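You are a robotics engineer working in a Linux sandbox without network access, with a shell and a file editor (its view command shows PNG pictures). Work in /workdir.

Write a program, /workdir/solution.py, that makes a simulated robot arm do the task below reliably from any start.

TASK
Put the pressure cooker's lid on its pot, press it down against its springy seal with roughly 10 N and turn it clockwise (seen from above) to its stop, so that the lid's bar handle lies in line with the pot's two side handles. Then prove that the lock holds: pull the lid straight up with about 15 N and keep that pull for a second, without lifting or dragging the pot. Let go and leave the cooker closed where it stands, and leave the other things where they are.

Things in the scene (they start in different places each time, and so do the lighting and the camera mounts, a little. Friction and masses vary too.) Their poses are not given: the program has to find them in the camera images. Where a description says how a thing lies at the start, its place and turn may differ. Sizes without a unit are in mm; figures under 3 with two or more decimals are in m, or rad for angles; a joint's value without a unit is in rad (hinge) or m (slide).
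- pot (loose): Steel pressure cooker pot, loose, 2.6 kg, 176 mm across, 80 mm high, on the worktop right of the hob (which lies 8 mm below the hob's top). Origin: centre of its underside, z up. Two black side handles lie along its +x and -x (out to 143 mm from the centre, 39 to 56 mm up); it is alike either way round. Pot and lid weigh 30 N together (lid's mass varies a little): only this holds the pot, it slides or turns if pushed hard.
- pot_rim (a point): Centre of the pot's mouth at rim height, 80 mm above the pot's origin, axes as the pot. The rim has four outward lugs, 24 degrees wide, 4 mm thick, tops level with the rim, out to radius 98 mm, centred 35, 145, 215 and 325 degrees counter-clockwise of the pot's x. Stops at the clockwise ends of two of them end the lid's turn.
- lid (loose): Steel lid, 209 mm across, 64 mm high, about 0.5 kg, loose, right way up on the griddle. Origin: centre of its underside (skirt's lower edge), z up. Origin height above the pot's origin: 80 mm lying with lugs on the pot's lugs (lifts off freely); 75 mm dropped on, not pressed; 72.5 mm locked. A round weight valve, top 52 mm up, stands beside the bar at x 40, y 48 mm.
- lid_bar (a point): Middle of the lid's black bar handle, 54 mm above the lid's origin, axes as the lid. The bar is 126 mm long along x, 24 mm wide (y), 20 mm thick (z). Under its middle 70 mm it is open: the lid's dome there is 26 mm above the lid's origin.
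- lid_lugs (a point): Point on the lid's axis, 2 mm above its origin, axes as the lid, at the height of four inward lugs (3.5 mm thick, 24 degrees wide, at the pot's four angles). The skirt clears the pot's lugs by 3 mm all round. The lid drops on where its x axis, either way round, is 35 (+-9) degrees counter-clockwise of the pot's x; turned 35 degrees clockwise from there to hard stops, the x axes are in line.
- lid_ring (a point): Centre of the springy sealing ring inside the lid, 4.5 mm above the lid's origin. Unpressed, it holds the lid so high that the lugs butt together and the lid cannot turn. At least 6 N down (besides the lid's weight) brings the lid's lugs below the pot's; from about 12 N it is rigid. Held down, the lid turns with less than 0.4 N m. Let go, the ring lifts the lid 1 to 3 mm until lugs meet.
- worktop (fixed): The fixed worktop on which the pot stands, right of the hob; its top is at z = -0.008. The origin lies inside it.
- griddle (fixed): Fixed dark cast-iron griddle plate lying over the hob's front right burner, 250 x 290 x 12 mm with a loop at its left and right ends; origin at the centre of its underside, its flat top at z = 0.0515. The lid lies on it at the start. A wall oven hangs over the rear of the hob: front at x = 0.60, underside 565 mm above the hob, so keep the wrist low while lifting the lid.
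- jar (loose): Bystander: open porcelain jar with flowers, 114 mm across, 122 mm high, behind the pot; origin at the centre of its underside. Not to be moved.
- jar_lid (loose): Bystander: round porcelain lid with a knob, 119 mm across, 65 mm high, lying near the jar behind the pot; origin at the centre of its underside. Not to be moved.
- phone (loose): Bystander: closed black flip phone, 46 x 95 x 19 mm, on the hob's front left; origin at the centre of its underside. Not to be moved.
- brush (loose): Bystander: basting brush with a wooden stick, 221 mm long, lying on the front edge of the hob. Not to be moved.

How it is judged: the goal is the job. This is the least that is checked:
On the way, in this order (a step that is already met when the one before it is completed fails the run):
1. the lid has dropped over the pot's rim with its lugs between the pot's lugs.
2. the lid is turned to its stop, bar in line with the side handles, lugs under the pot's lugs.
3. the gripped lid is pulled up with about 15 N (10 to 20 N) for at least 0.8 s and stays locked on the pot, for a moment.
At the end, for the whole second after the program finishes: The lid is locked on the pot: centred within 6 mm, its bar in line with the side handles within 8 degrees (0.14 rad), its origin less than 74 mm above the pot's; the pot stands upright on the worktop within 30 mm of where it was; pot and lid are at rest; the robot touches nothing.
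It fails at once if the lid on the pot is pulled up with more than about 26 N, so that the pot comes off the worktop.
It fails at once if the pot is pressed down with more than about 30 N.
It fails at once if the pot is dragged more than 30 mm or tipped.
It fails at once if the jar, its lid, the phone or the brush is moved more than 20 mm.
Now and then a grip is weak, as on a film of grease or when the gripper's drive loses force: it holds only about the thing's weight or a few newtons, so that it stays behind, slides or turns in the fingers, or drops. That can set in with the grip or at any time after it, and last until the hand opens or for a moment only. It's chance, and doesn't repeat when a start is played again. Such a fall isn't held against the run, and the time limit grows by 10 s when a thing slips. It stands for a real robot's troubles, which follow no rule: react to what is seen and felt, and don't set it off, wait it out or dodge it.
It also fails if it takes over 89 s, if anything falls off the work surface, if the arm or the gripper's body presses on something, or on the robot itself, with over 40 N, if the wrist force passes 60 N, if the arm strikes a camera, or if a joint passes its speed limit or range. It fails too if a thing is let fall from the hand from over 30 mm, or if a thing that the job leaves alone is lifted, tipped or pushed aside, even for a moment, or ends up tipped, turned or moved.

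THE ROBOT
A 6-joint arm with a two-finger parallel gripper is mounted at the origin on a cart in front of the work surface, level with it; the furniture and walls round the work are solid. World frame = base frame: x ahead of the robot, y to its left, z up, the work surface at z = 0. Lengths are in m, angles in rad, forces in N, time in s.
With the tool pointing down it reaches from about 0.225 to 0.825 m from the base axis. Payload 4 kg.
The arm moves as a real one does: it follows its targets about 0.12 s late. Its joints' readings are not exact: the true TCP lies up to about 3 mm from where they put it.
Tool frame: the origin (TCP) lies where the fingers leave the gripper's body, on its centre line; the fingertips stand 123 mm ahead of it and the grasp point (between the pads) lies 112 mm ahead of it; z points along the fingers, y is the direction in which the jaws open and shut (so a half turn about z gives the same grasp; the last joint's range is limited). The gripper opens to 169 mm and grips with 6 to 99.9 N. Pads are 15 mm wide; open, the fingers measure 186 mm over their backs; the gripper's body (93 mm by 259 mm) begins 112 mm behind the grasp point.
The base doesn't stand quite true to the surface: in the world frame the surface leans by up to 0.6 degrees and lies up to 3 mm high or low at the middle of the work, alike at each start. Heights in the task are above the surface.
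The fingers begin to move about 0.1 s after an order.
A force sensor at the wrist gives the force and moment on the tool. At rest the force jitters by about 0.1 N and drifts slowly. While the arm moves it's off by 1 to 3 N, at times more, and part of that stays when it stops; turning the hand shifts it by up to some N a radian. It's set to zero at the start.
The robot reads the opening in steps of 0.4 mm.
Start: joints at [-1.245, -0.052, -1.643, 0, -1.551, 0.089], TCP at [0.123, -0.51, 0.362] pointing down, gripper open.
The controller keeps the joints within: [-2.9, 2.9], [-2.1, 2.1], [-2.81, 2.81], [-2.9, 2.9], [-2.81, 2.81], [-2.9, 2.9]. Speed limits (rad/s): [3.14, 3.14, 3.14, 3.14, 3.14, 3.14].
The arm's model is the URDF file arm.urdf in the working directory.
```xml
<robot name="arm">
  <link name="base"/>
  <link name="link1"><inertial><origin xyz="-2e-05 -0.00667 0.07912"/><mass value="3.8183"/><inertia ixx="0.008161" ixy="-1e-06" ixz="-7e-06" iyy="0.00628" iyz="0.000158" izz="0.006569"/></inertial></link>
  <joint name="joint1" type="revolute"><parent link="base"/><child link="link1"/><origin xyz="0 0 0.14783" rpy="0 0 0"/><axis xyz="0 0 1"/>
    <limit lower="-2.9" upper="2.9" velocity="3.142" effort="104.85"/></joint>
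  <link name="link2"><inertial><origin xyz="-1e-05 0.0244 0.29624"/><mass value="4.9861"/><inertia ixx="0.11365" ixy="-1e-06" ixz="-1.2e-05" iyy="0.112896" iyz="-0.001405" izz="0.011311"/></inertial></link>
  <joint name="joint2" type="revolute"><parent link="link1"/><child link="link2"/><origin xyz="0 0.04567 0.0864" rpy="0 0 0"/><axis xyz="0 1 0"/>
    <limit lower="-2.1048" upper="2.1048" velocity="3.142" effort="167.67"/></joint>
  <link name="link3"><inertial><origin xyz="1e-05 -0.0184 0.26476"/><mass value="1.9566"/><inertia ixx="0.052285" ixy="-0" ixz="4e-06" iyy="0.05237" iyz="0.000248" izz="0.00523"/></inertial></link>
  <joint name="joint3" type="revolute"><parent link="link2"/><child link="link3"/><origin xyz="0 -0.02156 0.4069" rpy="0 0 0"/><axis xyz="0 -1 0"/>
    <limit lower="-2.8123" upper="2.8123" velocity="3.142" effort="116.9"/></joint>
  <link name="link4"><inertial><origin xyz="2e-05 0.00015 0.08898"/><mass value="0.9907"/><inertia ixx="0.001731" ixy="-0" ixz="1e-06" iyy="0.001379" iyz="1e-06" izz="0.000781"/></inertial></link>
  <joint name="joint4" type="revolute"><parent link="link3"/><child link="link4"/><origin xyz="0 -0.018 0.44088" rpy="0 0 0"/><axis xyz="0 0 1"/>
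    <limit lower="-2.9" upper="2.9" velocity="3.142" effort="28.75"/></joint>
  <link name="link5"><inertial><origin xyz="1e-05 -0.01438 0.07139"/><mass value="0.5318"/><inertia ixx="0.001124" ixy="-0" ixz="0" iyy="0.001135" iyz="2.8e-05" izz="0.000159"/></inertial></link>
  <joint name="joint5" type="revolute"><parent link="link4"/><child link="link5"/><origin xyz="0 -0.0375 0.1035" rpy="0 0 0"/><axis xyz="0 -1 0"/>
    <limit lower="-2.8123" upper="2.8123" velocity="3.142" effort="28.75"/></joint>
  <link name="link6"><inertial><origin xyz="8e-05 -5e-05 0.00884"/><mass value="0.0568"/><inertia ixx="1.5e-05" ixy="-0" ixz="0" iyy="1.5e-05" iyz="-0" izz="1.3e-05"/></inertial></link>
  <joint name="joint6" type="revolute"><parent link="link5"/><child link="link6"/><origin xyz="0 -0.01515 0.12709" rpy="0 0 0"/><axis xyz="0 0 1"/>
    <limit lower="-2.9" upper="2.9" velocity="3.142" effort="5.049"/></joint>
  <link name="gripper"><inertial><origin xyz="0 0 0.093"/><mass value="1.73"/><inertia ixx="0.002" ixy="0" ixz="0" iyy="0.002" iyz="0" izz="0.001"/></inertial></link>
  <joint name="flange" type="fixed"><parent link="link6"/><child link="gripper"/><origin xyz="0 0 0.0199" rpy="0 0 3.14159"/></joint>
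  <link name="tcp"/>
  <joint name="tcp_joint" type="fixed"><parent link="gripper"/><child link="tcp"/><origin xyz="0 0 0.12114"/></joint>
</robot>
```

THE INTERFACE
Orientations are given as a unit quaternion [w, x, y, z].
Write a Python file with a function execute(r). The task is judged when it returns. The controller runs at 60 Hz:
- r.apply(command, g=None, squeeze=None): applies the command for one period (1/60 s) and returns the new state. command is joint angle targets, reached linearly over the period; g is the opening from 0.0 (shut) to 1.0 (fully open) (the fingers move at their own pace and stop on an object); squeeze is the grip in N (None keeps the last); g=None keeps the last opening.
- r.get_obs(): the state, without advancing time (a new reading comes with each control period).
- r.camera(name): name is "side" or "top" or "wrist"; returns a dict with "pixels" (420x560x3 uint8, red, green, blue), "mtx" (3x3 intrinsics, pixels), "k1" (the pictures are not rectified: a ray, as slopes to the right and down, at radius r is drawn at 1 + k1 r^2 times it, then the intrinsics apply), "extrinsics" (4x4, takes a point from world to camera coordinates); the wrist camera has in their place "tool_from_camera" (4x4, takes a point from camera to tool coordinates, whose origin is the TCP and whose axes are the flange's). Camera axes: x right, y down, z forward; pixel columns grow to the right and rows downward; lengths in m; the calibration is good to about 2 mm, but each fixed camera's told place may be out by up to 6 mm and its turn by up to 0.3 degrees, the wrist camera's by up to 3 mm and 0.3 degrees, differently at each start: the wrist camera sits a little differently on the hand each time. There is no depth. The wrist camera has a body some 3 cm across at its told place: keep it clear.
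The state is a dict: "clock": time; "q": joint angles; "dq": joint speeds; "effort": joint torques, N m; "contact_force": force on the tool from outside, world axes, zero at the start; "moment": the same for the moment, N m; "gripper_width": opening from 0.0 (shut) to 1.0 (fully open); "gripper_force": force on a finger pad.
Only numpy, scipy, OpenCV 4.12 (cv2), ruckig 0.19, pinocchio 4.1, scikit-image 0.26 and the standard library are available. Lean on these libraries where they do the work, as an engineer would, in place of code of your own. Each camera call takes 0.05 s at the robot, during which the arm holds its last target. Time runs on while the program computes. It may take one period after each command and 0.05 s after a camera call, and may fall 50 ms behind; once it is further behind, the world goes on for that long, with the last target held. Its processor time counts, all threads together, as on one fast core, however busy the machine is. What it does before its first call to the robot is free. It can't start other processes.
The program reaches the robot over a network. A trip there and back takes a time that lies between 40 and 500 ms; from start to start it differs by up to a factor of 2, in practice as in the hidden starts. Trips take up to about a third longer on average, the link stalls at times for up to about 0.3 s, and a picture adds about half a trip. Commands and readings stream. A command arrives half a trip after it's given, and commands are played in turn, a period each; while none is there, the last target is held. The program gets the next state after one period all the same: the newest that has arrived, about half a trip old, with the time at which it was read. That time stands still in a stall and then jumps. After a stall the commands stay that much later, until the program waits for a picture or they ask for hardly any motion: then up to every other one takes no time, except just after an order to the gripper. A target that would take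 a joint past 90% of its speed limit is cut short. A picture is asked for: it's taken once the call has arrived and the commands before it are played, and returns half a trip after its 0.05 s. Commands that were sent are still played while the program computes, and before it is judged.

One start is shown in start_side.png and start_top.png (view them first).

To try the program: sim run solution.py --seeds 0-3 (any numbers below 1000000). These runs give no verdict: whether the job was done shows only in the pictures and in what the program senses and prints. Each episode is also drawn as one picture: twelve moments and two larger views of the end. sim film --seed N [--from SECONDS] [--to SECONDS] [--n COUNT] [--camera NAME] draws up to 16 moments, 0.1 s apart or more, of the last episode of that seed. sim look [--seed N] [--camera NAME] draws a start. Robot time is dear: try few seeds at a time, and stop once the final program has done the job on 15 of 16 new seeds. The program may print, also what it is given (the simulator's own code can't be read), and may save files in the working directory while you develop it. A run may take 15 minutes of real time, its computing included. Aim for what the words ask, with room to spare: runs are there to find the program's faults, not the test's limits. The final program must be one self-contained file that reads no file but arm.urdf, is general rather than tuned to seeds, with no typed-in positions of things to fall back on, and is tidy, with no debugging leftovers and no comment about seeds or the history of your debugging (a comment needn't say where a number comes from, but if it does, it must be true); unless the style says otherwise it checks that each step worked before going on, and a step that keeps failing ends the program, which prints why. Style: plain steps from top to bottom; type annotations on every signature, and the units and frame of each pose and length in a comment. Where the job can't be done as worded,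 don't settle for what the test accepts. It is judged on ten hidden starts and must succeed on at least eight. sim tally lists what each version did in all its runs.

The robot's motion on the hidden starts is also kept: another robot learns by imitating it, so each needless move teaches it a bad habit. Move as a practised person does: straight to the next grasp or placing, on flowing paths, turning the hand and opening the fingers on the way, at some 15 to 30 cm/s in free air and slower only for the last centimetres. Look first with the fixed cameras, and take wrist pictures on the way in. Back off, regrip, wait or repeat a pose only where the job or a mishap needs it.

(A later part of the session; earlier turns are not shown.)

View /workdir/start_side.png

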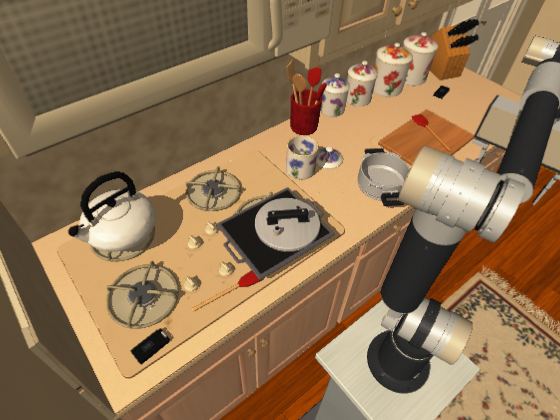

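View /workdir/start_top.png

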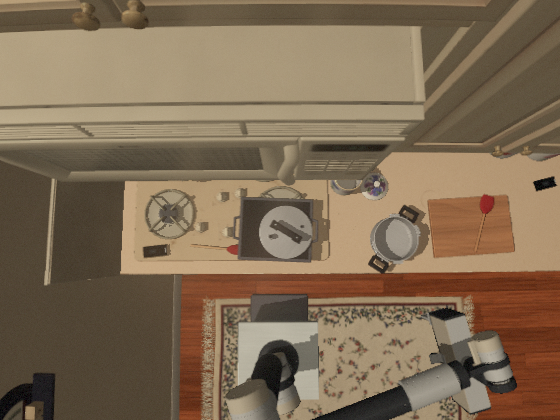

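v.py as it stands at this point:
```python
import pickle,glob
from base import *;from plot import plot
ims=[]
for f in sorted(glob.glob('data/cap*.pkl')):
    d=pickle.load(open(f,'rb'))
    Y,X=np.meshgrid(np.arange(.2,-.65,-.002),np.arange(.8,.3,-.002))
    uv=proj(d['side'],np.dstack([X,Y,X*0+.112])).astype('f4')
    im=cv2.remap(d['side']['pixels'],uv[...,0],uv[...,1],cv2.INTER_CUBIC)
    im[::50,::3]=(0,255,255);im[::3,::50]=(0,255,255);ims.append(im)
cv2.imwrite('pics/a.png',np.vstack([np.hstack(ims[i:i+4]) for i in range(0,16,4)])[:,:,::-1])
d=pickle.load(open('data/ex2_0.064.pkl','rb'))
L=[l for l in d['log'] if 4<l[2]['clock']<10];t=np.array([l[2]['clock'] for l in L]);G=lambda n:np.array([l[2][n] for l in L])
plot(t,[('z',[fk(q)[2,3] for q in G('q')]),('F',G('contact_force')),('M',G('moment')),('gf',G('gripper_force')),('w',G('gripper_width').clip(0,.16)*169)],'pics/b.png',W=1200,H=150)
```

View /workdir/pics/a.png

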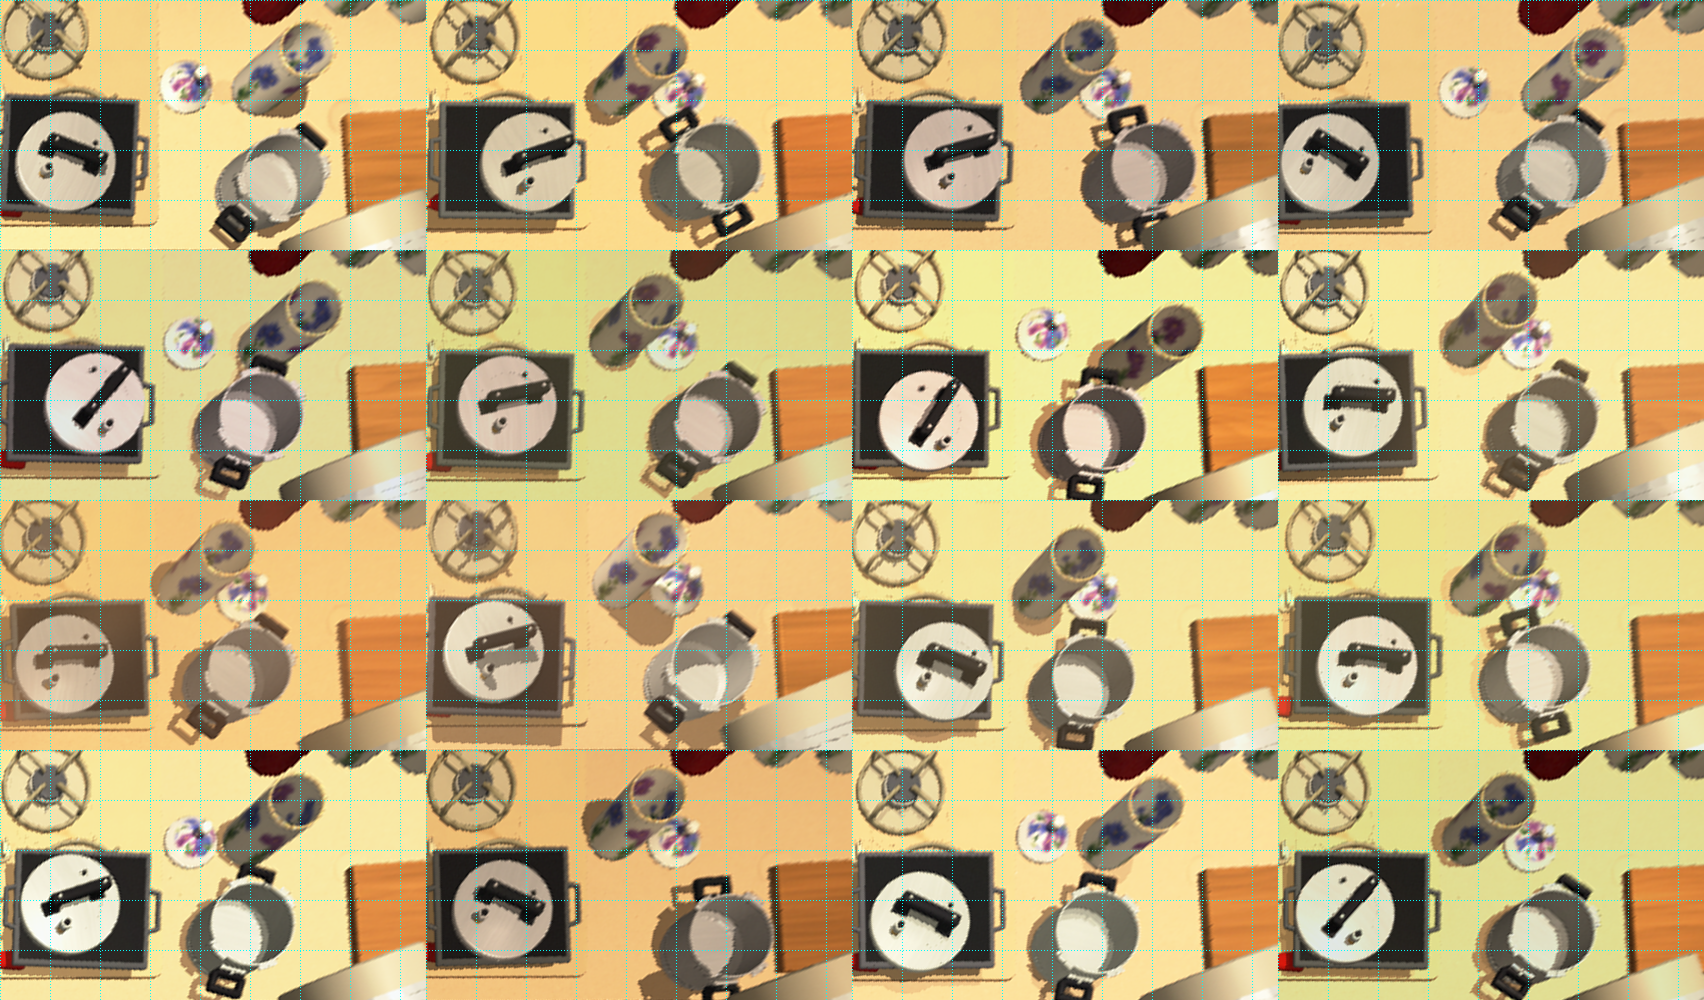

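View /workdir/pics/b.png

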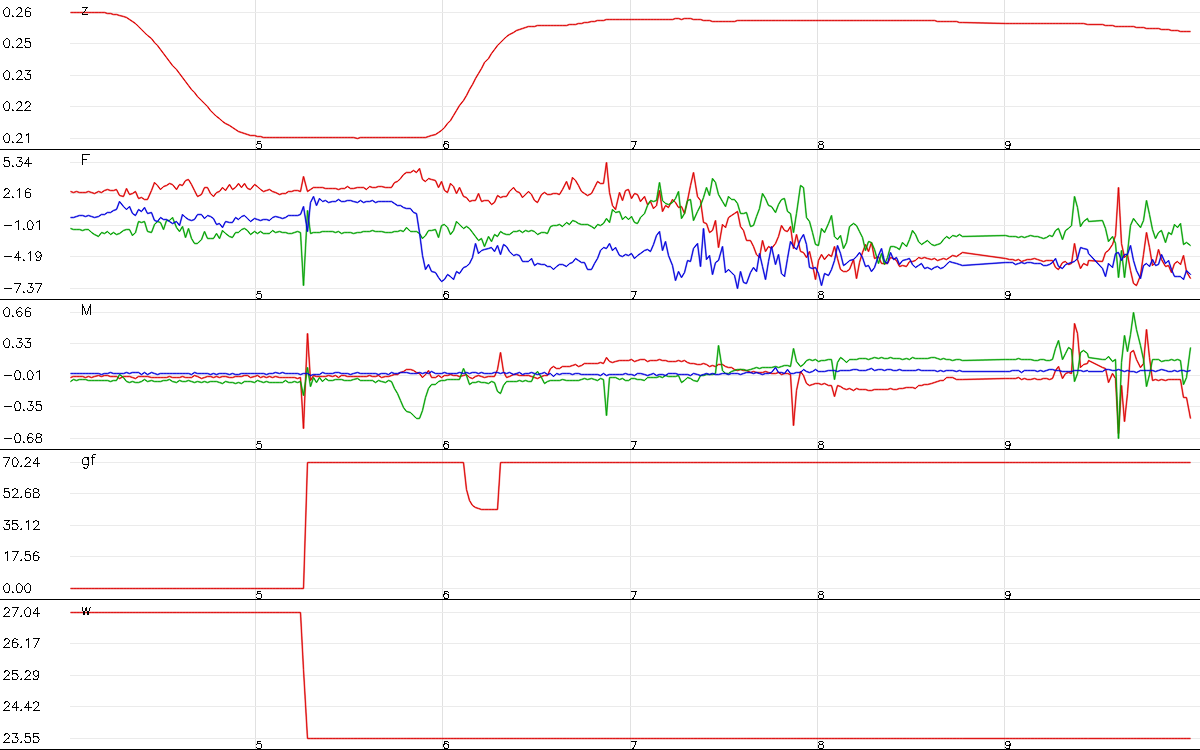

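```bash
cd /workdir; cat > solution.py <<'E'
"""Put a pressure cooker's lid on its pot, lock it, and prove the lock with a pull.

Units are m, rad, s, N and N m; image lengths are in pixels.
A Frame is a 4x4 matrix, in the world frame unless a comment says otherwise.
A Pose is the same as a vector: [x, y, z, yaw, lean about world x, lean about world y].
The hand's frame lies at the grasp point, x as the tool's and z pointing back up the
fingers, so that a held lid's axes are about the hand's.
"""
from collections import deque
from dataclasses import dataclass
from typing import Any, Callable, Iterator

import cv2
import numpy as np
import pinocchio as pin
import ruckig
from scipy.interpolate import BSpline
from scipy.ndimage import maximum_filter

Array = np.ndarray
Frame = np.ndarray
Pose = np.ndarray

DT = 1 / 60  # s, control period
UP = np.array([0.0, 0.0, 1.0])

# The things. Heights in m: *_Z in the world, *_HEIGHT of the lid's origin above the pot's.
WORKTOP_Z = -0.008
GRIDDLE_Z = 0.0515
RIM_HEIGHT = 0.080
LOCKED_HEIGHT = 0.0725
LID_RADIUS = 0.1045  # m
BAR_WIDTH = 0.024  # m
LID_WEIGHT = 4.9  # N
LOCK_TURN = np.radians(35)  # clockwise, from dropping on to the stop

# The robot.
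TCP_FROM_HAND = np.array([[1, 0, 0, 0], [0, -1, 0, 0], [0, 0, -1, 0.112], [0, 0, 0, 1.0]])
FULL_OPENING = 0.169  # m
WRIST_RANGE = 2.7  # rad, the part of the last joint's range that plans may use
SERVO_STIFFNESS = np.array([2000, 2000, 1400, 400, 400, 50.0])  # N m/rad, roughly
WRIST_CLEAR_ROWS = 282  # px; below this row the gripper fills the wrist picture

# The plan.
OPENING = 0.052  # m, between the pads on the way to the bar
SQUEEZE = 80.0  # N
GRASP_DEPTH = 0.049  # m, grasp point above the lid's origin
HOVER = 0.055  # m, hand above its grasp for a wrist picture
SEARCH_Z = 0.21  # m, world height of the hand when it looks for a lost lid
SEARCH_MAX_X = 0.47  # m, world; keeps the raised wrist in front of the oven
CARRY_HEIGHT = RIM_HEIGHT + 0.035
LOOK_OFFSET = np.array([-0.03, 0.10])  # m, world x, y: lid from pot, with half the rim in view
PRESS = 10.0  # N
PULL = 15.0  # N
PULL_TIME = 1.2  # s
TRIES = 4


class Mishap(Exception):
    """A step did not work; the job can be taken up again with a new grasp."""


class GiveUp(Exception):
    """The job cannot be finished."""


# ---------------------------------------------------------------- geometry

def frame_of(pose: Pose) -> Frame:
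    frame = np.eye(4)
    frame[:3, :3] = pin.exp3(np.array([pose[4], pose[5], 0.0])) @ pin.exp3(pose[3] * UP)
    frame[:3, 3] = pose[:3]
    return frame


def pose_of(frame: Frame, near_yaw: float = 0.0) -> Pose:
    """The frame as a Pose, its yaw within half a turn of near_yaw."""
    lean = np.cross(UP, frame[:3, 2]) / np.sinc(tilt_of(frame) / np.pi)
    level = pin.exp3(-lean) @ frame[:3, :3]
    yaw = near_yaw + wrap(np.arctan2(level[1, 0], level[0, 0]) - near_yaw, 2 * np.pi)
    return np.array([*frame[:3, 3], yaw, *lean[:2]])


def level_frame(position: Array, yaw: float) -> Frame:
    return frame_of(np.array([*position, yaw, 0.0, 0.0]))


def raised(frame: Frame, height: float) -> Frame:
    """The frame moved by height (m) along its own z."""
    return frame @ level_frame(height * UP, 0.0)


def tilt_of(frame: Frame) -> float:
    return float(np.arccos(np.clip(frame[2, 2], -1, 1)))


def wrap(angle: float, period: float) -> float:
    return (angle + period / 2) % period - period / 2


def turn_left(lid: Frame, pot: Frame) -> float:
    """The clockwise turn (rad) that would bring the bar in line with the side handles."""
    return wrap(pose_of(lid)[3] - pose_of(pot)[3], np.pi)


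def is_centred(lid: Frame, pot: Frame) -> bool:
    offset = lid[:3, 3] - pot[:3, 3]  # m, world axes
    return bool(np.hypot(*offset[:2]) < 0.008 and abs(offset[2] - 0.075) < 0.010
                and tilt_of(lid) < np.radians(4))


# ---------------------------------------------------------------- vision

@dataclass
class View:
    pixels: Array  # rows x columns x RGB, float32
    mtx: Array  # px, intrinsics
    k1: float
    from_world: Frame  # takes world points to the camera's frame
    clear_rows: int  # px, rows that show the scene

    def project(self, points: Array) -> Array:
        """World points (m) to pixels."""
        local = points @ self.from_world[:3, :3].T + self.from_world[:3, 3]
        slopes = local[..., :2] / local[..., 2:]
        slopes = slopes * (1 + self.k1 * (slopes**2).sum(-1, keepdims=True))
        return slopes * np.diag(self.mtx)[:2] + self.mtx[:2, 2]


# An outline has a row for each edge point, in the thing's own frame (m):
# x, y, outward normal x, y, z of the upper edge, z of the lower edge, shade.
# The shade tells how the picture changes along the normal.
BRIGHTER, DARKER, EITHER = 1, -1, 0


def arc(radius: float, degrees: Array, z: tuple[float, float], shade: int,
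        centre_x: float = 0.0) -> Array:
    normals = np.c_[np.cos(np.radians(degrees)), np.sin(np.radians(degrees))]
    return np.c_[radius * normals + [centre_x, 0], normals, np.tile([*z, shade], (len(degrees), 1))]


def black_edge(start: tuple[float, float], end: tuple[float, float], count: int,
               z: tuple[float, float]) -> Array:
    """A straight edge with a black part on its left."""
    along = np.subtract(end, start) / np.linalg.norm(np.subtract(end, start))
    rest = [along[1], -along[0], *z, BRIGHTER]
    return np.c_[np.linspace(start, end, count), np.tile(rest, (count, 1))]


def with_half_turn(*parts: Array) -> Array:
    half = np.vstack(parts)
    return np.vstack([half, half * [-1, -1, -1, -1, 1, 1, 1]])


POT_OUTLINE = with_half_turn(
    arc(0.084, np.arange(0, 180, 3), (0.080, 0.080), BRIGHTER),  # the rim's inner edge
    arc(0.098, np.arange(26, 45, 2), (0.080, 0.076), EITHER),  # lugs
    arc(0.098, np.arange(136, 155, 2), (0.080, 0.076), EITHER),
    black_edge((0.1416, -0.027), (0.1416, 0.027), 14, (0.052, 0.041)),  # side handle
    black_edge((0.136, 0.036), (0.108, 0.036), 8, (0.052, 0.046)),
    black_edge((0.108, -0.036), (0.136, -0.036), 8, (0.052, 0.046)))
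LID_OUTLINE = with_half_turn(
    arc(LID_RADIUS, np.arange(0, 180, 2.5), (0.0125, 0.0), EITHER),  # skirt
    black_edge((0.03, 0.0115), (-0.03, 0.0115), 16, (0.062, 0.045)),  # bar
    arc(0.0035, np.arange(0, 360, 22.5), (0.0645, 0.0645), DARKER, 0.0472))  # rivet on the bar

CELL = 0.006  # m, grid of the coarse search
YAWS = np.radians(np.arange(-90, 90, 7.5))


def bar_pattern(x: Array, y: Array) -> tuple[Array, Array]:
    """Dark and bright places of the lid seen from above (m, lid frame)."""
    near_bar = (abs(x) < 0.07) & (abs(y) < 0.02)
    return (abs(x) < 0.06) & (abs(y) < 0.01), (np.hypot(x, y) < 0.085) & ~near_bar


def handles_pattern(x: Array, y: Array) -> tuple[Array, Array]:
    """Dark and bright places of the pot seen from above (m, pot frame)."""
    x, y = abs(x), abs(y)
    handles = (x > 0.103) & (x < 0.142) & (y < 0.036) & ~((x < 0.128) & (y < 0.022))
    around = (x > 0.1) & (x < 0.16) & (y < 0.056) & ~((x < 0.147) & (y < 0.042))
    return handles, around | (np.hypot(x, y) < 0.05)


def kernels_of(pattern: Callable[[Array, Array], tuple[Array, Array]]) -> list[list[Array]]:
    """For each of YAWS, filters that average over the dark and over the bright places."""
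    x, y = np.mgrid[-27:28, -27:28] * CELL
    return [[np.float32(mask / mask.sum()) for mask in pattern(c * x + s * y, c * y - s * x)]
            for c, s in zip(np.cos(YAWS), np.sin(YAWS))]


BAR_KERNELS = kernels_of(bar_pattern)
HANDLES_KERNELS = kernels_of(handles_pattern)


def find_pattern(view: View, kernels: list[list[Array]], z: float, count: int) -> list[Frame]:
    """The best matches within the arm's reach, on the level plane at world height z (m)."""
    x, y = np.mgrid[0.25:0.8:CELL, -0.8:0.4:CELL]
    uv = np.float32(view.project(np.dstack([x, y, np.full_like(x, z)])))
    light = np.log(view.pixels[:view.clear_rows].max(2) + 10)
    plan = cv2.remap(light, uv, None, cv2.INTER_LINEAR, borderValue=float(np.median(light)))
    scores = []
    for dark, bright in kernels:
        low, high = cv2.filter2D(plan, -1, dark), cv2.filter2D(plan, -1, bright)
        variance = cv2.filter2D(plan**2, -1, (dark + bright) / 2) - ((low + high) / 2)**2
        scores.append((high - low) / 2 / np.sqrt(variance + 0.02))
    best, yaw = np.max(scores, 0), YAWS[np.argmax(scores, 0)]
    peaks = np.flatnonzero(best == maximum_filter(best, 15))
    peaks = peaks[np.argsort(-best.flat[peaks])[:count]]
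    return [level_frame(np.array([x.flat[i], y.flat[i], z]), yaw.flat[i]) for i in peaks]


@dataclass
class Edges:
    """An outline drawn into a picture, and the picture's contrast across it."""
    normals: Array  # unit vectors in the picture
    jacobian: Array  # px along the normal per m and rad of motion in the thing's frame
    offsets: Array  # px along the normal at which the contrast is taken
    contrast: Array  # grey levels, points x offsets


def measure_edges(view: View, outline: Array, frame: Frame, reach: float,
                  cover: Frame | None) -> Edges:
    """Look reach (px) to both sides of the outline, but not behind a lid at cover."""
    eye = np.linalg.inv(view.from_world @ frame)[:3, 3]  # m, the thing's frame
    side_shows = ((eye[:2] - outline[:, :2]) * outline[:, 2:4]).sum(1) > 0
    points = np.c_[outline[:, :2], np.where(side_shows, outline[:, 5], outline[:, 4])]
    outward = np.c_[outline[:, 2:4], np.zeros(len(outline))]
    motions = [np.cross(UP, outward), outward, *np.eye(3), *np.cross(np.eye(3)[:, None], points)]
    moved = np.array([points] + [points + 1e-5 * motion for motion in motions])
    drawn = view.project(moved @ frame[:3, :3].T + frame[:3, 3])
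    uv, flow = drawn[0], (drawn[1:] - drawn[0]) / 1e-5
    tangents = flow[0] / np.linalg.norm(flow[0], axis=1, keepdims=True)
    normals = tangents[:, ::-1] * [1, -1]
    normals *= np.sign((flow[1] * normals).sum(1))[:, None]
    jacobian = (flow[2:] * normals).sum(2).T

    seen = (uv > 4).all(1) & (uv < [view.pixels.shape[1] - 4, view.clear_rows]).all(1)
    if cover is not None:
        start, ends = (np.linalg.inv(cover) @ frame)[:3] @ np.r_[eye, 1], \
            np.c_[points, np.ones(len(points))] @ (np.linalg.inv(cover) @ frame)[:3].T
        crossing = start + (ends - start) * ((start[2] - 0.0125) / (start[2] - ends[:, 2:]))
        seen &= np.hypot(*crossing[:, :2].T) > LID_RADIUS + 0.005

    steps = np.arange(-reach - 1, reach + 1.1, 0.5)
    lines = uv[:, None] + steps[:, None] * normals[:, None]
    colours = np.mean([cv2.remap(view.pixels, np.float32(lines + side * tangents[:, None]), None,
                                 cv2.INTER_LINEAR, borderMode=cv2.BORDER_REPLICATE)
                       for side in (-1, 0, 1)], 0)
    change, shade = colours[:, 3:] - colours[:, :-3], outline[:, 6:]
    contrast = np.where(shade == EITHER, np.sqrt((change**2).mean(2)),
                        np.maximum(change.mean(2) * shade, 0))
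    return Edges(normals[seen], jacobian[seen], (steps[3:] + steps[:-3]) / 2, contrast[seen])


def best_shift(edges: Edges, reach: int) -> tuple[Array, Array]:
    """Offsets (px) and weights from the shift of the whole outline that meets the most contrast."""
    along = edges.normals @ np.mgrid[-reach:reach + 1, -reach:reach + 1].reshape(2, -1)
    columns = np.rint(2 * (along - edges.offsets[0])).astype(int).clip(0, len(edges.offsets) - 1)
    met = np.take_along_axis(edges.contrast / (edges.contrast + 10), columns, 1).sum(0)
    return along[:, met.argmax()], np.ones(len(along))


def nearest_edges(edges: Edges, reach: int) -> tuple[Array, Array]:
    """Offsets (px) and weights of the nearest clear edge to each point; weight 0 if none."""
    before, here, after = edges.contrast[:, :-2], edges.contrast[:, 1:-1], edges.contrast[:, 2:]
    clarity = (here >= before) * (here > after) * (here > 4) * here / (here + 10)
    offsets = edges.offsets[1:-1]
    pick = np.arange(len(here)), (clarity * np.exp(-0.5 * (offsets / reach)**2)).argmax(1)
    fraction = (before - after)[pick] / np.minimum((before - 2 * here + after)[pick], -1e-6)
    return offsets[pick[1]] + 0.25 * fraction.clip(-1, 1), clarity[pick]


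def fit(view: View, outline: Array, guess: Frame, doubt: list[float], reach: int,
        cover: Frame | None = None) -> tuple[Frame, float]:
    """Fit an outline to the picture; gives its frame and the share of it that lies on edges.

    doubt is the guess's standard error along (m) and about (rad) its own x, y and z;
    reach is how far (px) from the guess the outline is sought.
    """
    frame, moved, prior = guess, np.zeros(6), np.diag(np.power(doubt, -2.0))
    passes = [(best_shift, reach)] + [(nearest_edges, width) for width in (5, 4, 3, 2, 2, 2)]
    for match, width in passes:
        edges = measure_edges(view, outline, frame, 1.5 * width, cover)
        if len(edges.normals) < 12:
            return guess, 0.0
        offsets, weights = match(edges, width)
        step = np.zeros(6)
        for _ in range(5):
            misses = offsets - edges.jacobian @ step
            weighted = edges.jacobian.T * weights / (1 + (4 * misses / width)**2)
            step = np.linalg.solve(weighted @ edges.jacobian + prior,
                                   weighted @ offsets - prior @ moved)
        moved += step
        frame = frame @ pin.SE3(pin.exp3(step[3:]), step[:3]).homogeneous
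    return frame, float(np.mean((weights > 0) & (abs(misses) < 1)))


def best_fit(view: View, outline: Array, guesses: list[Frame], doubt: list[float], reach: int,
             cover: Frame | None = None) -> tuple[Frame, float]:
    return max((fit(view, outline, guess, doubt, reach, cover) for guess in guesses),
               key=lambda result: result[1])


def fallen_lids(view: View) -> Iterator[Frame]:
    """Guesses at a lid that may lie anywhere in the picture, flat or leaning on something."""
    eye = np.linalg.inv(view.from_world)[:3, 3]  # m, world
    for bar in find_pattern(view, BAR_KERNELS, 0.10, 3):
        for bar_z in (0.06, 0.085, 0.11, 0.135):  # m, world
            position = eye + (bar[:3, 3] - eye) * (bar_z - eye[2]) / (bar[2, 3] - eye[2])
            leans = [tilt * np.array([np.cos(way), np.sin(way)])
                     for tilt in (0.22, 0.45) for way in np.arange(8) * np.pi / 4]
            for lean in [np.zeros(2), *leans]:
                yield raised(frame_of(np.array([*position, pose_of(bar)[3], *lean])), -0.06)


def see_pot_under(view: View, lid: Frame, pot: Frame) -> Frame:
    """Update the pot from the side handle that shows beyond a lid that is centred on it."""
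    position = np.array([*lid[:2, 3], pot[2, 3]])  # m, world
    guesses = [level_frame(position, pose_of(pot)[3] - turn) for turn in np.arange(5) * 0.1]
    found, support = best_fit(view, POT_OUTLINE, guesses, [0.002] * 3 + [0.003] * 2 + [0.1], 3, lid)
    return found if support > 0.6 else pot


# ---------------------------------------------------------------- robot

class Robot:
    """The arm, commanded by the Pose of its hand."""

    def __init__(self, link: Any) -> None:
        self.link = link
        self.model = pin.buildModelFromUrdf("arm.urdf")
        self.data = self.model.createData()
        self.tcp = self.model.getFrameId("tcp")
        self.state = link.get_obs()
        self.q = np.array(self.state["q"])  # rad, last joint targets
        self.pose = pose_of(self.hand_at(self.q))  # last target of the hand
        self.opening = FULL_OPENING  # m, last order to the fingers
        self.recent = deque([self.state], maxlen=8)
        self.zero = np.zeros(3)  # N, world axes: the force reading with nothing in the hand

    def hand_at(self, q: Array) -> Frame:
        pin.framesForwardKinematics(self.model, self.data, q)
        return self.data.oMf[self.tcp].homogeneous @ TCP_FROM_HAND

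    def jacobian(self, q: Array) -> Array:
        return pin.computeFrameJacobian(self.model, self.data, q, self.tcp, pin.LOCAL_WORLD_ALIGNED)

    def hand(self) -> Frame:
        """Where the joints' readings put the hand."""
        return self.hand_at(self.state["q"])

    def width(self) -> float:
        return self.state["gripper_width"] * FULL_OPENING

    def holds_bar(self) -> bool:
        return self.opening == 0 and abs(self.width() - BAR_WIDTH) < 0.004

    def force(self) -> Array:
        """Force on the hand (N, world axes): z is positive when the hand presses down."""
        return np.median([s["contact_force"] for s in list(self.recent)[-3:]], 0) - self.zero

    def torque(self) -> float:
        """Moment on the hand about world z (N m), positive against a clockwise turn."""
        return float(np.median([s["moment"][2] for s in list(self.recent)[-3:]]))

    def tare(self, hanging: float) -> None:
        """Zero the force while the arm rests and carries a weight of hanging (N)."""
        self.zero = np.mean([s["contact_force"] for s in self.recent], 0) + hanging * UP

    def stalled(self) -> bool:
        return self.recent[-min(4, len(self.recent))]["clock"] == self.state["clock"]

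    def send(self, q: Array) -> None:
        self.q = q
        self.state = self.link.apply(q, self.opening / FULL_OPENING, SQUEEZE)
        self.recent.append(self.state)

    def step(self, pose: Pose) -> None:
        """Aim the hand at a nearby pose for one period."""
        goal, q = frame_of(pose) @ TCP_FROM_HAND, self.q
        for _ in range(3):
            now = self.hand_at(q) @ TCP_FROM_HAND
            error = np.r_[goal[:3, 3] - now[:3, 3], pin.log3(goal[:3, :3] @ now[:3, :3].T)]
            q = q + np.linalg.solve(self.jacobian(q), error)
        if (abs(q) > self.model.upperPositionLimit - 0.02).any() or abs(q - self.q).max() > 0.06:
            raise GiveUp("the hand's path leaves the arm's reach")
        self.pose = pose
        self.send(q)

    def push(self, lift: float) -> None:
        """For one period, ask the servos for lift (N) more, upward, from where the joints are.

        The servos integrate their error, so against a rigid thing a fixed target would
        let the force run away. With lift = 0 it stays as it is.
        """
        q = np.array(self.state["q"])
        self.send(q + self.jacobian(q)[2] * lift / SERVO_STIFFNESS)
        self.pose = pose_of(self.hand_at(self.q), self.pose[3])

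    def hold(self, seconds: float) -> None:
        for _ in range(round(seconds / DT)):
            self.send(self.q)

    def glide(self, corners: list[Pose], speed: float = 0.28, end_speed: float = 0.0,
              trouble: Callable[[], bool] = lambda: False) -> bool:
        """Move to the last pose, rounding the others (speeds in m/s); brake and fail on trouble."""
        points = np.array([self.pose, *corners])
        degree = min(2, len(corners))
        knots = np.r_[[0] * degree, np.linspace(0, 1, len(points) - degree + 1), [1] * degree]
        curve, u = BSpline(knots, points, degree), np.linspace(0, 1, 400)
        chords = np.diff(curve(u), axis=0) * [1, 1, 1, 0.16, 0.25, 0.25]  # m, turns count as way too
        way = np.r_[0, np.cumsum(np.linalg.norm(chords, axis=1) + 1e-9)]
        timer, plan = ruckig.Ruckig(1, DT), ruckig.InputParameter(1)
        now = ruckig.OutputParameter(1)
        plan.target_position, plan.target_velocity = [way[-1]], [end_speed]
        plan.max_velocity, plan.max_acceleration, plan.max_jerk = [speed], [0.6], [3.0]
        fine, result = True, ruckig.Result.Working
        while result == ruckig.Result.Working:
            result = timer.update(plan, now)
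            now.pass_to_input(plan)
            self.step(curve(np.interp(now.new_position[0], way, u)))
            if fine and trouble():
                fine = False
                plan.control_interface = ruckig.ControlInterface.Velocity
                plan.target_velocity, plan.max_acceleration, plan.max_jerk = [0.0], [1.5], [15.0]
        return fine

    def reachable_yaws(self, thing: Frame, turn: float) -> list[float]:
        """Hand yaws along the thing's x, either way round, that leave room for a clockwise turn."""
        bearing = np.arctan2(thing[1, 3], thing[0, 3]) + 0.08  # rad, about the first joint's angle
        yaws = pose_of(thing)[3] + np.pi * np.arange(-2, 3)
        return [yaw for yaw in yaws if -WRIST_RANGE < bearing - yaw < WRIST_RANGE - turn]

    def look(self, camera: str, settle: float = 0.0) -> View:
        self.hold(settle)
        shot = self.link.camera(camera)
        self.state = self.link.get_obs()
        pixels = np.float32(shot["pixels"])
        if camera != "wrist":
            return View(pixels, shot["mtx"], shot["k1"], shot["extrinsics"], len(pixels))
        eye = self.hand() @ TCP_FROM_HAND @ shot["tool_from_camera"]
        return View(pixels, shot["mtx"], shot["k1"], np.linalg.inv(eye), WRIST_CLEAR_ROWS)


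def hand_for(robot: Robot, lid: Frame, grip: Frame) -> Pose:
    """The hand's pose that puts the lid at lid; grip is the lid's frame in the hand's."""
    return pose_of(lid @ np.linalg.inv(grip), robot.pose[3])


def shifted(pose: Pose, offset: Array) -> Pose:
    """The pose moved by offset (m, world axes)."""
    return pose + np.r_[offset, 0, 0, 0]


# ---------------------------------------------------------------- steps

def survey(robot: Robot) -> tuple[Frame, Frame]:
    """Find the lid and the pot in the top picture, to about 15 mm."""
    doubt = [0.02, 0.02, 0.002, 0.003, 0.003, 0.1]
    for _ in range(2):
        view = robot.look("top")
        bars = find_pattern(view, BAR_KERNELS, GRIDDLE_Z + 0.06, 4)
        handles = find_pattern(view, HANDLES_KERNELS, WORKTOP_Z + 0.05, 4)
        lid, lid_support = best_fit(view, LID_OUTLINE, [raised(f, -0.06) for f in bars], doubt, 2)
        pot, pot_support = best_fit(view, POT_OUTLINE, [raised(f, -0.05) for f in handles], doubt, 2)
        if min(lid_support, pot_support) > 0.6:
            return lid, pot
    raise GiveUp("the top camera does not show both the lid and the pot")


def drop_yaws(robot: Robot, pot: Frame) -> list[float]:
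    """The hand's yaws (rad, world) at which the lid can be dropped on and then locked."""
    return robot.reachable_yaws(pot @ level_frame(np.zeros(3), LOCK_TURN), LOCK_TURN + 0.05)


def grasp_pose(robot: Robot, lid: Frame, pot: Frame) -> Pose:
    """The hand's pose on the bar, the way round that needs the least turning from here on."""
    def turning(yaw: float) -> float:
        return 0.8 * abs(yaw - robot.pose[3]) + min(abs(yaw - d) for d in drop_yaws(robot, pot))

    pose = pose_of(raised(lid, GRASP_DEPTH))
    pose[3] = min(robot.reachable_yaws(lid, 0.0), key=turning)
    return pose


def approach(robot: Robot, lid: Frame, pot: Frame) -> Frame:
    """Go to just above the lid and measure it with the wrist camera."""
    hover = shifted(grasp_pose(robot, lid, pot), HOVER * UP)
    robot.opening = OPENING
    robot.glide([shifted(0.25 * robot.pose + 0.75 * hover, 0.01 * UP), hover])
    found, support = fit(robot.look("wrist", 0.15), LID_OUTLINE, lid,
                         [0.02] * 3 + [0.005] * 2 + [0.1], 24)
    return found if support > 0.7 else search(robot, lid)


def search(robot: Robot, lost: Frame) -> Frame:
    """Rise above the place where the lid was last known to be, and find it however it lies."""
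    for aside in (0.0, -0.08, 0.08):  # m, world y
        yaw = robot.pose[3]
        x, y = lost[:2, 3] + [0, aside] - 0.04 * np.array([np.cos(yaw), np.sin(yaw)])
        overview = np.array([min(x, SEARCH_MAX_X), y, SEARCH_Z, yaw, 0, 0])
        robot.glide([shifted(robot.pose, max(0.0, 0.19 - robot.pose[2]) * UP), overview])
        view = robot.look("wrist", 0.15)
        lid, support = lost, 0.0
        for guess in fallen_lids(view):
            found, share = fit(view, LID_OUTLINE, guess, [0.03] * 3 + [0.2] * 3, 10)
            if share > support:
                lid, support = found, share
            if support > 0.85:
                break
        if support > 0.7 and tilt_of(lid) < 0.7:
            return lid
    raise GiveUp("the lid cannot be found the right way up")


def grasp(robot: Robot, lid: Frame, pot: Frame) -> Frame:
    """Take the lid by its bar; gives the lid's frame in the hand's."""
    pose = grasp_pose(robot, lid, pot)
    robot.tare(0.0)
    corners = [shifted(pose, 0.04 * lid[:3, 2]), shifted(pose, 0.03 * lid[:3, 2]), pose]
    if not robot.glide(corners, 0.2, trouble=lambda: robot.force()[2] > 12):
        raise Mishap("the fingers met something on the way to the bar")
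    robot.hold(0.1)
    robot.opening = 0.0
    for _ in range(90):
        robot.hold(DT)
        if all(s["gripper_force"] > 1 for s in robot.recent):
            break
    if not robot.holds_bar():
        raise Mishap("the fingers did not close on the bar")
    return raised(np.eye(4), -GRASP_DEPTH)


def carry(robot: Robot, grip: Frame, pot: Frame) -> tuple[Frame, Frame]:
    """Bring the lid to beside the pot and measure grip and pot in one wrist picture.

    The camera's own error is then the same for both and drops out of the placing.
    """
    goal = np.zeros(6)
    goal[:3] = pot[:3, 3] + [*LOOK_OFFSET, CARRY_HEIGHT + GRASP_DEPTH]
    goal[3] = min(drop_yaws(robot, pot), key=lambda yaw: abs(yaw - robot.pose[3]))
    top = np.array([*robot.pose[:2], max(goal[2], robot.pose[2] + 0.03), robot.pose[3], 0, 0])
    if not robot.glide([top, 0.75 * top + 0.25 * goal, goal], trouble=lambda: not robot.holds_bar()):
        raise Mishap("the lid slipped out of the fingers")
    view = robot.look("wrist", 0.3)
    robot.tare(LID_WEIGHT)
    slips = [frame_of(np.array([0, 0, -drop, 0, 0, pitch]))
             for drop in (0.0, 0.01) for pitch in (0.0, -0.15, 0.15)]
    lid, support = best_fit(view, LID_OUTLINE, [robot.hand() @ slip @ grip for slip in slips],
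                            [0.01, 0.01, 0.01, 0.003, 0.1, 0.01], 8)
    if support < 0.6 or not robot.holds_bar():
        raise Mishap("the lid is not in the hand as it should be")
    pot, support = fit(view, POT_OUTLINE, pot, [0.02, 0.02, 0.008, 0.003, 0.003, 0.05], 24, lid)
    if support < 0.6:
        raise Mishap("the wrist camera does not show the pot")
    return np.linalg.inv(robot.hand()) @ lid, pot


def lower_onto(robot: Robot, grip: Frame, pot: Frame) -> None:
    """Bring the lid, level and with its lugs over the gaps, to just above the rim."""
    yaw = pose_of(pot)[3] + LOCK_TURN
    yaw = robot.pose[3] + wrap(yaw - robot.pose[3], np.pi)
    low = hand_for(robot, level_frame(pot[:3, 3] + (RIM_HEIGHT + 0.004) * UP, yaw), grip)
    corners = [shifted(low, 0.032 * UP), shifted(low, 0.022 * UP), low]
    robot.glide(corners, 0.2, 0.012, lambda: not robot.holds_bar() or robot.force()[2] > 5)
    if not robot.holds_bar():
        raise Mishap("the lid slipped out of the fingers")


def lid_height(robot: Robot, grip: Frame, pot: Frame) -> float:
    """The lid's origin above the pot's (m), provided the lid has not slid in the fingers."""
    return (robot.hand() @ grip)[2, 3] - pot[2, 3]


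def pressing_step(robot: Robot, force: float) -> Array:
    """The hand's move (m, world axes) for this period, to press down with force (N)."""
    if robot.stalled():
        return np.zeros(3)
    return np.clip(0.001 * (robot.force()[2] - force), -0.012, 0.012) * DT * UP


def press(robot: Robot, grip: Frame, pot: Frame) -> bool:
    """Press the lid against the seal; tells whether it has sunk between the pot's lugs."""
    for _ in range(round(6 / DT)):
        robot.step(shifted(robot.pose, pressing_step(robot, PRESS + 1.5)))
        if lid_height(robot, grip, pot) < LOCKED_HEIGHT - 0.010 or not robot.holds_bar():
            raise Mishap("the fingers slid on the bar while pressing")
        if robot.force()[2] > PRESS - 1.5:
            return lid_height(robot, grip, pot) < LOCKED_HEIGHT + 0.003
    raise Mishap("the pressing force did not build up")


def turn(robot: Robot, grip: Frame, pot: Frame) -> None:
    """Keep pressing and turn the lid clockwise about its own axis until the stop is felt."""
    start_yaw = robot.pose[3]
    angle = turn_left(robot.hand() @ grip, pot)  # rad, to where the stop should be
    axis = np.array([grip[0, 3], 0, grip[2, 3], 1])  # m, hand frame; the jaws centre the bar
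    friction: list[float] = []  # m, turning torque per newton of load on the seal
    ordered, speed = 0.0, 0.0  # rad, rad/s
    while ordered < angle + np.radians(3):
        braking = np.sqrt(0.05**2 + 2 * 1.2 * max(0.0, angle - np.radians(1) - ordered))
        speed = 0.0 if robot.stalled() else min(speed + 1.2 * DT, 0.5, braking)
        ordered += speed * DT
        pose = shifted(robot.pose, pressing_step(robot, PRESS))
        pose[3] = start_yaw - ordered
        robot.step(shifted(pose, ((frame_of(robot.pose) - frame_of(pose)) @ axis)[:3] * [1, 1, 0]))
        if not robot.holds_bar() or lid_height(robot, grip, pot) < LOCKED_HEIGHT - 0.011:
            raise Mishap("the bar slid or twisted in the fingers while turning")
        turned = start_yaw - pose_of(robot.hand(), start_yaw)[3]
        load = max(robot.force()[2], 0) + LID_WEIGHT
        excess = robot.torque() - (np.median(friction) * load if len(friction) > 5 else 0.4)
        if turned > angle - np.radians(2.5):
            if excess > 0.07:
                return
        elif excess > 0.16:
            raise Mishap("the lid jammed before its stop")
        elif turned > np.radians(1.5):
            friction.append(robot.torque() / load)


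def check_closed(robot: Robot, lid: Frame, pot: Frame, settle: float) -> tuple[Frame, Frame, bool]:
    """Measure lid and pot with the wrist camera, and tell whether the lid is down and in line."""
    view = robot.look("wrist", settle)
    lid, support = fit(view, LID_OUTLINE, lid, [0.01] * 3 + [0.01] * 2 + [0.1], 10)
    if support < 0.6:
        return lid, pot, False
    pot = see_pot_under(view, lid, pot)
    down = lid[2, 3] - pot[2, 3] < RIM_HEIGHT - 0.003
    return lid, pot, is_centred(lid, pot) and down and abs(turn_left(lid, pot)) < np.radians(4)


def pull(robot: Robot) -> None:
    """Ease off the seal, pull the lid up against the lugs and keep the pull."""
    start_z = robot.hand()[2, 3]  # m, world
    since, extra = None, 0.0  # s, when the pull came up to strength; N
    for _ in range(round(8 / DT)):
        pulling = -robot.force()[2]
        # While the hand presses, the servos do not integrate and need help against joint friction.
        extra = extra + 6 * DT * (not robot.stalled()) if pulling < -4 else 0.0
        robot.push(0.5 * min(PULL + 0.5 - pulling, 20) + min(extra, 6))
        if robot.hand()[2, 3] > start_z + 0.008 or not robot.holds_bar():
            raise Mishap("the hand rose under the pull: the grip slid or the lid is not locked")
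        if abs(pulling - PULL) > (1.5 if since is None else 3.0):
            since = None
        elif since is None:
            since = robot.state["clock"]
        elif robot.state["clock"] > since + PULL_TIME:
            return
    raise Mishap("the pull did not hold steady")


def release(robot: Robot) -> None:
    """Take the load off the hand, which sets down a lid that hangs just clear, and open."""
    for _ in range(round(2 / DT)):
        if not robot.holds_bar() or robot.force()[2] > -3:
            break
        robot.push(0.5 * (robot.force()[2] - 4))
    robot.opening = OPENING
    for _ in range(round(1 / DT)):
        robot.push(0.0)
        if robot.width() > BAR_WIDTH + 0.006:
            return
    raise GiveUp("the fingers do not open")


def put_back(robot: Robot, rest: Pose) -> None:
    """Return a lid that is still in the hand to where it was taken; rest is the hand's pose there."""
    above = shifted(rest, (robot.pose[2] - rest[2]) * UP)
    robot.glide([above, shifted(rest, 0.03 * UP), shifted(rest, 0.015 * UP)], 0.2)
    while robot.holds_bar() and robot.force()[2] < 2 and robot.pose[2] > rest[2] - 0.005:
        robot.step(shifted(robot.pose, pressing_step(robot, PRESS)))


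def execute(r: Any) -> None:
    robot = Robot(r)
    try:
        lid, pot = survey(robot)
        lid = approach(robot, lid, pot)
        for _ in range(TRIES):
            rest, grip = None, None
            try:
                grip = grasp(robot, lid, pot)
                seated = is_centred(lid, pot) and press(robot, grip, pot)
                for _ in range(2):
                    if not seated:
                        rest = robot.pose
                        grip, pot = carry(robot, grip, pot)
                        rest = None
                        lower_onto(robot, grip, pot)
                        seated = press(robot, grip, pot)
                if not seated:
                    raise Mishap("the lid does not drop over the rim")
                turn(robot, grip, pot)
                lid, pot, closed = check_closed(robot, robot.hand() @ grip, pot, 0.0)
                if not closed:
                    raise Mishap("the lid is not at its stop")
                pull(robot)
                release(robot)
                robot.glide([shifted(robot.pose, HOVER * UP)], 0.2)
                lid, pot, closed = check_closed(robot, lid, pot, 0.15)
                if closed:
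                    print("The lid is locked and held the pull.")
                    return
                raise Mishap("the lid is not closed after letting go")
            except Mishap as mishap:
                print(f"Mishap: {mishap}.")
                if rest is not None and robot.holds_bar():
                    put_back(robot, rest)
                lost = robot.hand()
                release(robot)
                lid = search(robot, lost)
        raise GiveUp(f"{TRIES} tries did not lock the lid")
    except GiveUp as reason:
        print(f"Stopped: {reason}.")
E
cat > off.py <<'E'
import pickle,glob,time
from solution import *
import solution as S
class L:
    def __init__(s,d):s.d=d
    def get_obs(s):return s.d['obs']
    def camera(s,n):return s.d[n]
bf=S.best_fit
def b2(v,o,g,*a):
    print(np.round([fit(v,o,x,*a)[1] for x in g],2),end=' ');return bf(v,o,g,*a)
for f in sorted(glob.glob('data/cap*.pkl')):
    r=Robot(L(pickle.load(open(f,'rb'))));S.best_fit=bf;t=time.process_time();lid,pot=survey(r);t=time.process_time()-t;S.best_fit=b2;survey(r)
    print(pose_of(lid)[:4].round(3),pose_of(pot)[:4].round(3),round(t,2),np.degrees([grasp_pose(r,lid,pot)[3],*drop_yaws(r,pot)]).round())
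E
python3 off.py
```

```text
[1.   0.42 0.39 0.41] [0.99 0.39 0.35 0.27] [0.506 0.036 0.05  1.212] [ 0.473 -0.419 -0.009 -0.718] 0.21 [-111.   -6.]
[1.   0.32 0.26 0.26] [0.84 0.29 0.35 0.36] [ 0.502 -0.028  0.05  -1.232] [ 0.496 -0.416 -0.009  0.506] 0.2 [ -71. -116.   64.]
[0.32 1.   0.32 0.34] [0.85 0.31 0.3  0.27] [ 0.51  -0.032  0.05  -1.303] [ 0.494 -0.444 -0.008  0.231] 0.2 [ -75. -132.   48.]
[1.   0.43 0.47 0.37] [0.84 0.32 0.37 0.23] [0.518 0.066 0.05  1.029] [ 0.514 -0.428 -0.008 -0.631] 0.21 [-121.   -1.]
[1.   0.45 0.35 0.25] [0.8  0.36 0.3  0.13] [ 0.522 -0.021  0.05  -0.709] [ 0.496 -0.364 -0.008 -0.345] 0.21 [-41.  15.]
[1.   0.37 0.45 0.31] [0.8  0.3  0.44 0.38] [ 0.519  0.011  0.049 -1.366] [ 0.486 -0.429 -0.008 -0.602] 0.21 [-78.   1.]
[1.   0.31 0.43 0.26] [0.85 0.31 0.31 0.27] [ 0.487  0.022  0.049 -0.566] [ 0.467 -0.342 -0.008 -0.132] 0.21 [-32.  27.]
[1.   0.43 0.39 0.26] [0.82 0.38 0.35 0.34] [ 0.519  0.022  0.05  -1.627] [ 0.494 -0.399 -0.008 -0.473] 0.21 [-93.   8.]
[1.   0.29 0.47 0.37] [0.83 0.35 0.46 0.32] [ 0.504  0.038  0.05  -1.534] [ 0.49  -0.346 -0.008 -0.601] 0.21 [-88.   1.]
[1.   0.32 0.33 0.36] [0.95 0.33 0.35 0.26] [ 0.513  0.037  0.05  -1.304] [ 0.479 -0.415 -0.009 -0.7  ] 0.2 [-75.  -5.]
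[1.   0.28 0.23 0.44] [0.84 0.32 0.39 0.4 ] [ 0.498 -0.021  0.05   1.191] [ 0.48  -0.332 -0.008 -0.135] 0.2 [68. 27.]
[1.   0.37 0.37 0.3 ] [0.85 0.25 0.36 0.3 ] [0.497 0.002 0.05  1.424] [ 0.491 -0.37  -0.008  0.275] 0.2 [ -98. -129.   51.]
[1.   0.32 0.5  0.34] [0.85 0.4  0.32 0.35] [ 0.523  0.035  0.05  -1.267] [ 0.474 -0.34  -0.008 -0.284] 0.2 [-73.  19.]
[0.27 1.   0.47 0.45] [0.82 0.27 0.31 0.18] [0.507 0.024 0.05  1.135] [ 0.447 -0.45  -0.008  0.084] 0.2 [-115. -140.   40.]
[1.   0.28 0.36 0.31] [0.87 0.3  0.22 0.3 ] [0.495 0.042 0.05  1.134] [ 0.467 -0.325 -0.008 -0.224] 0.2 [65. 22.]
[1.   0.41 0.28 0.34] [0.8  0.26 0.29 0.33] [ 0.507  0.042  0.05  -0.723] [ 0.467 -0.391 -0.008 -0.57 ] 0.2 [-41.   2.]
```

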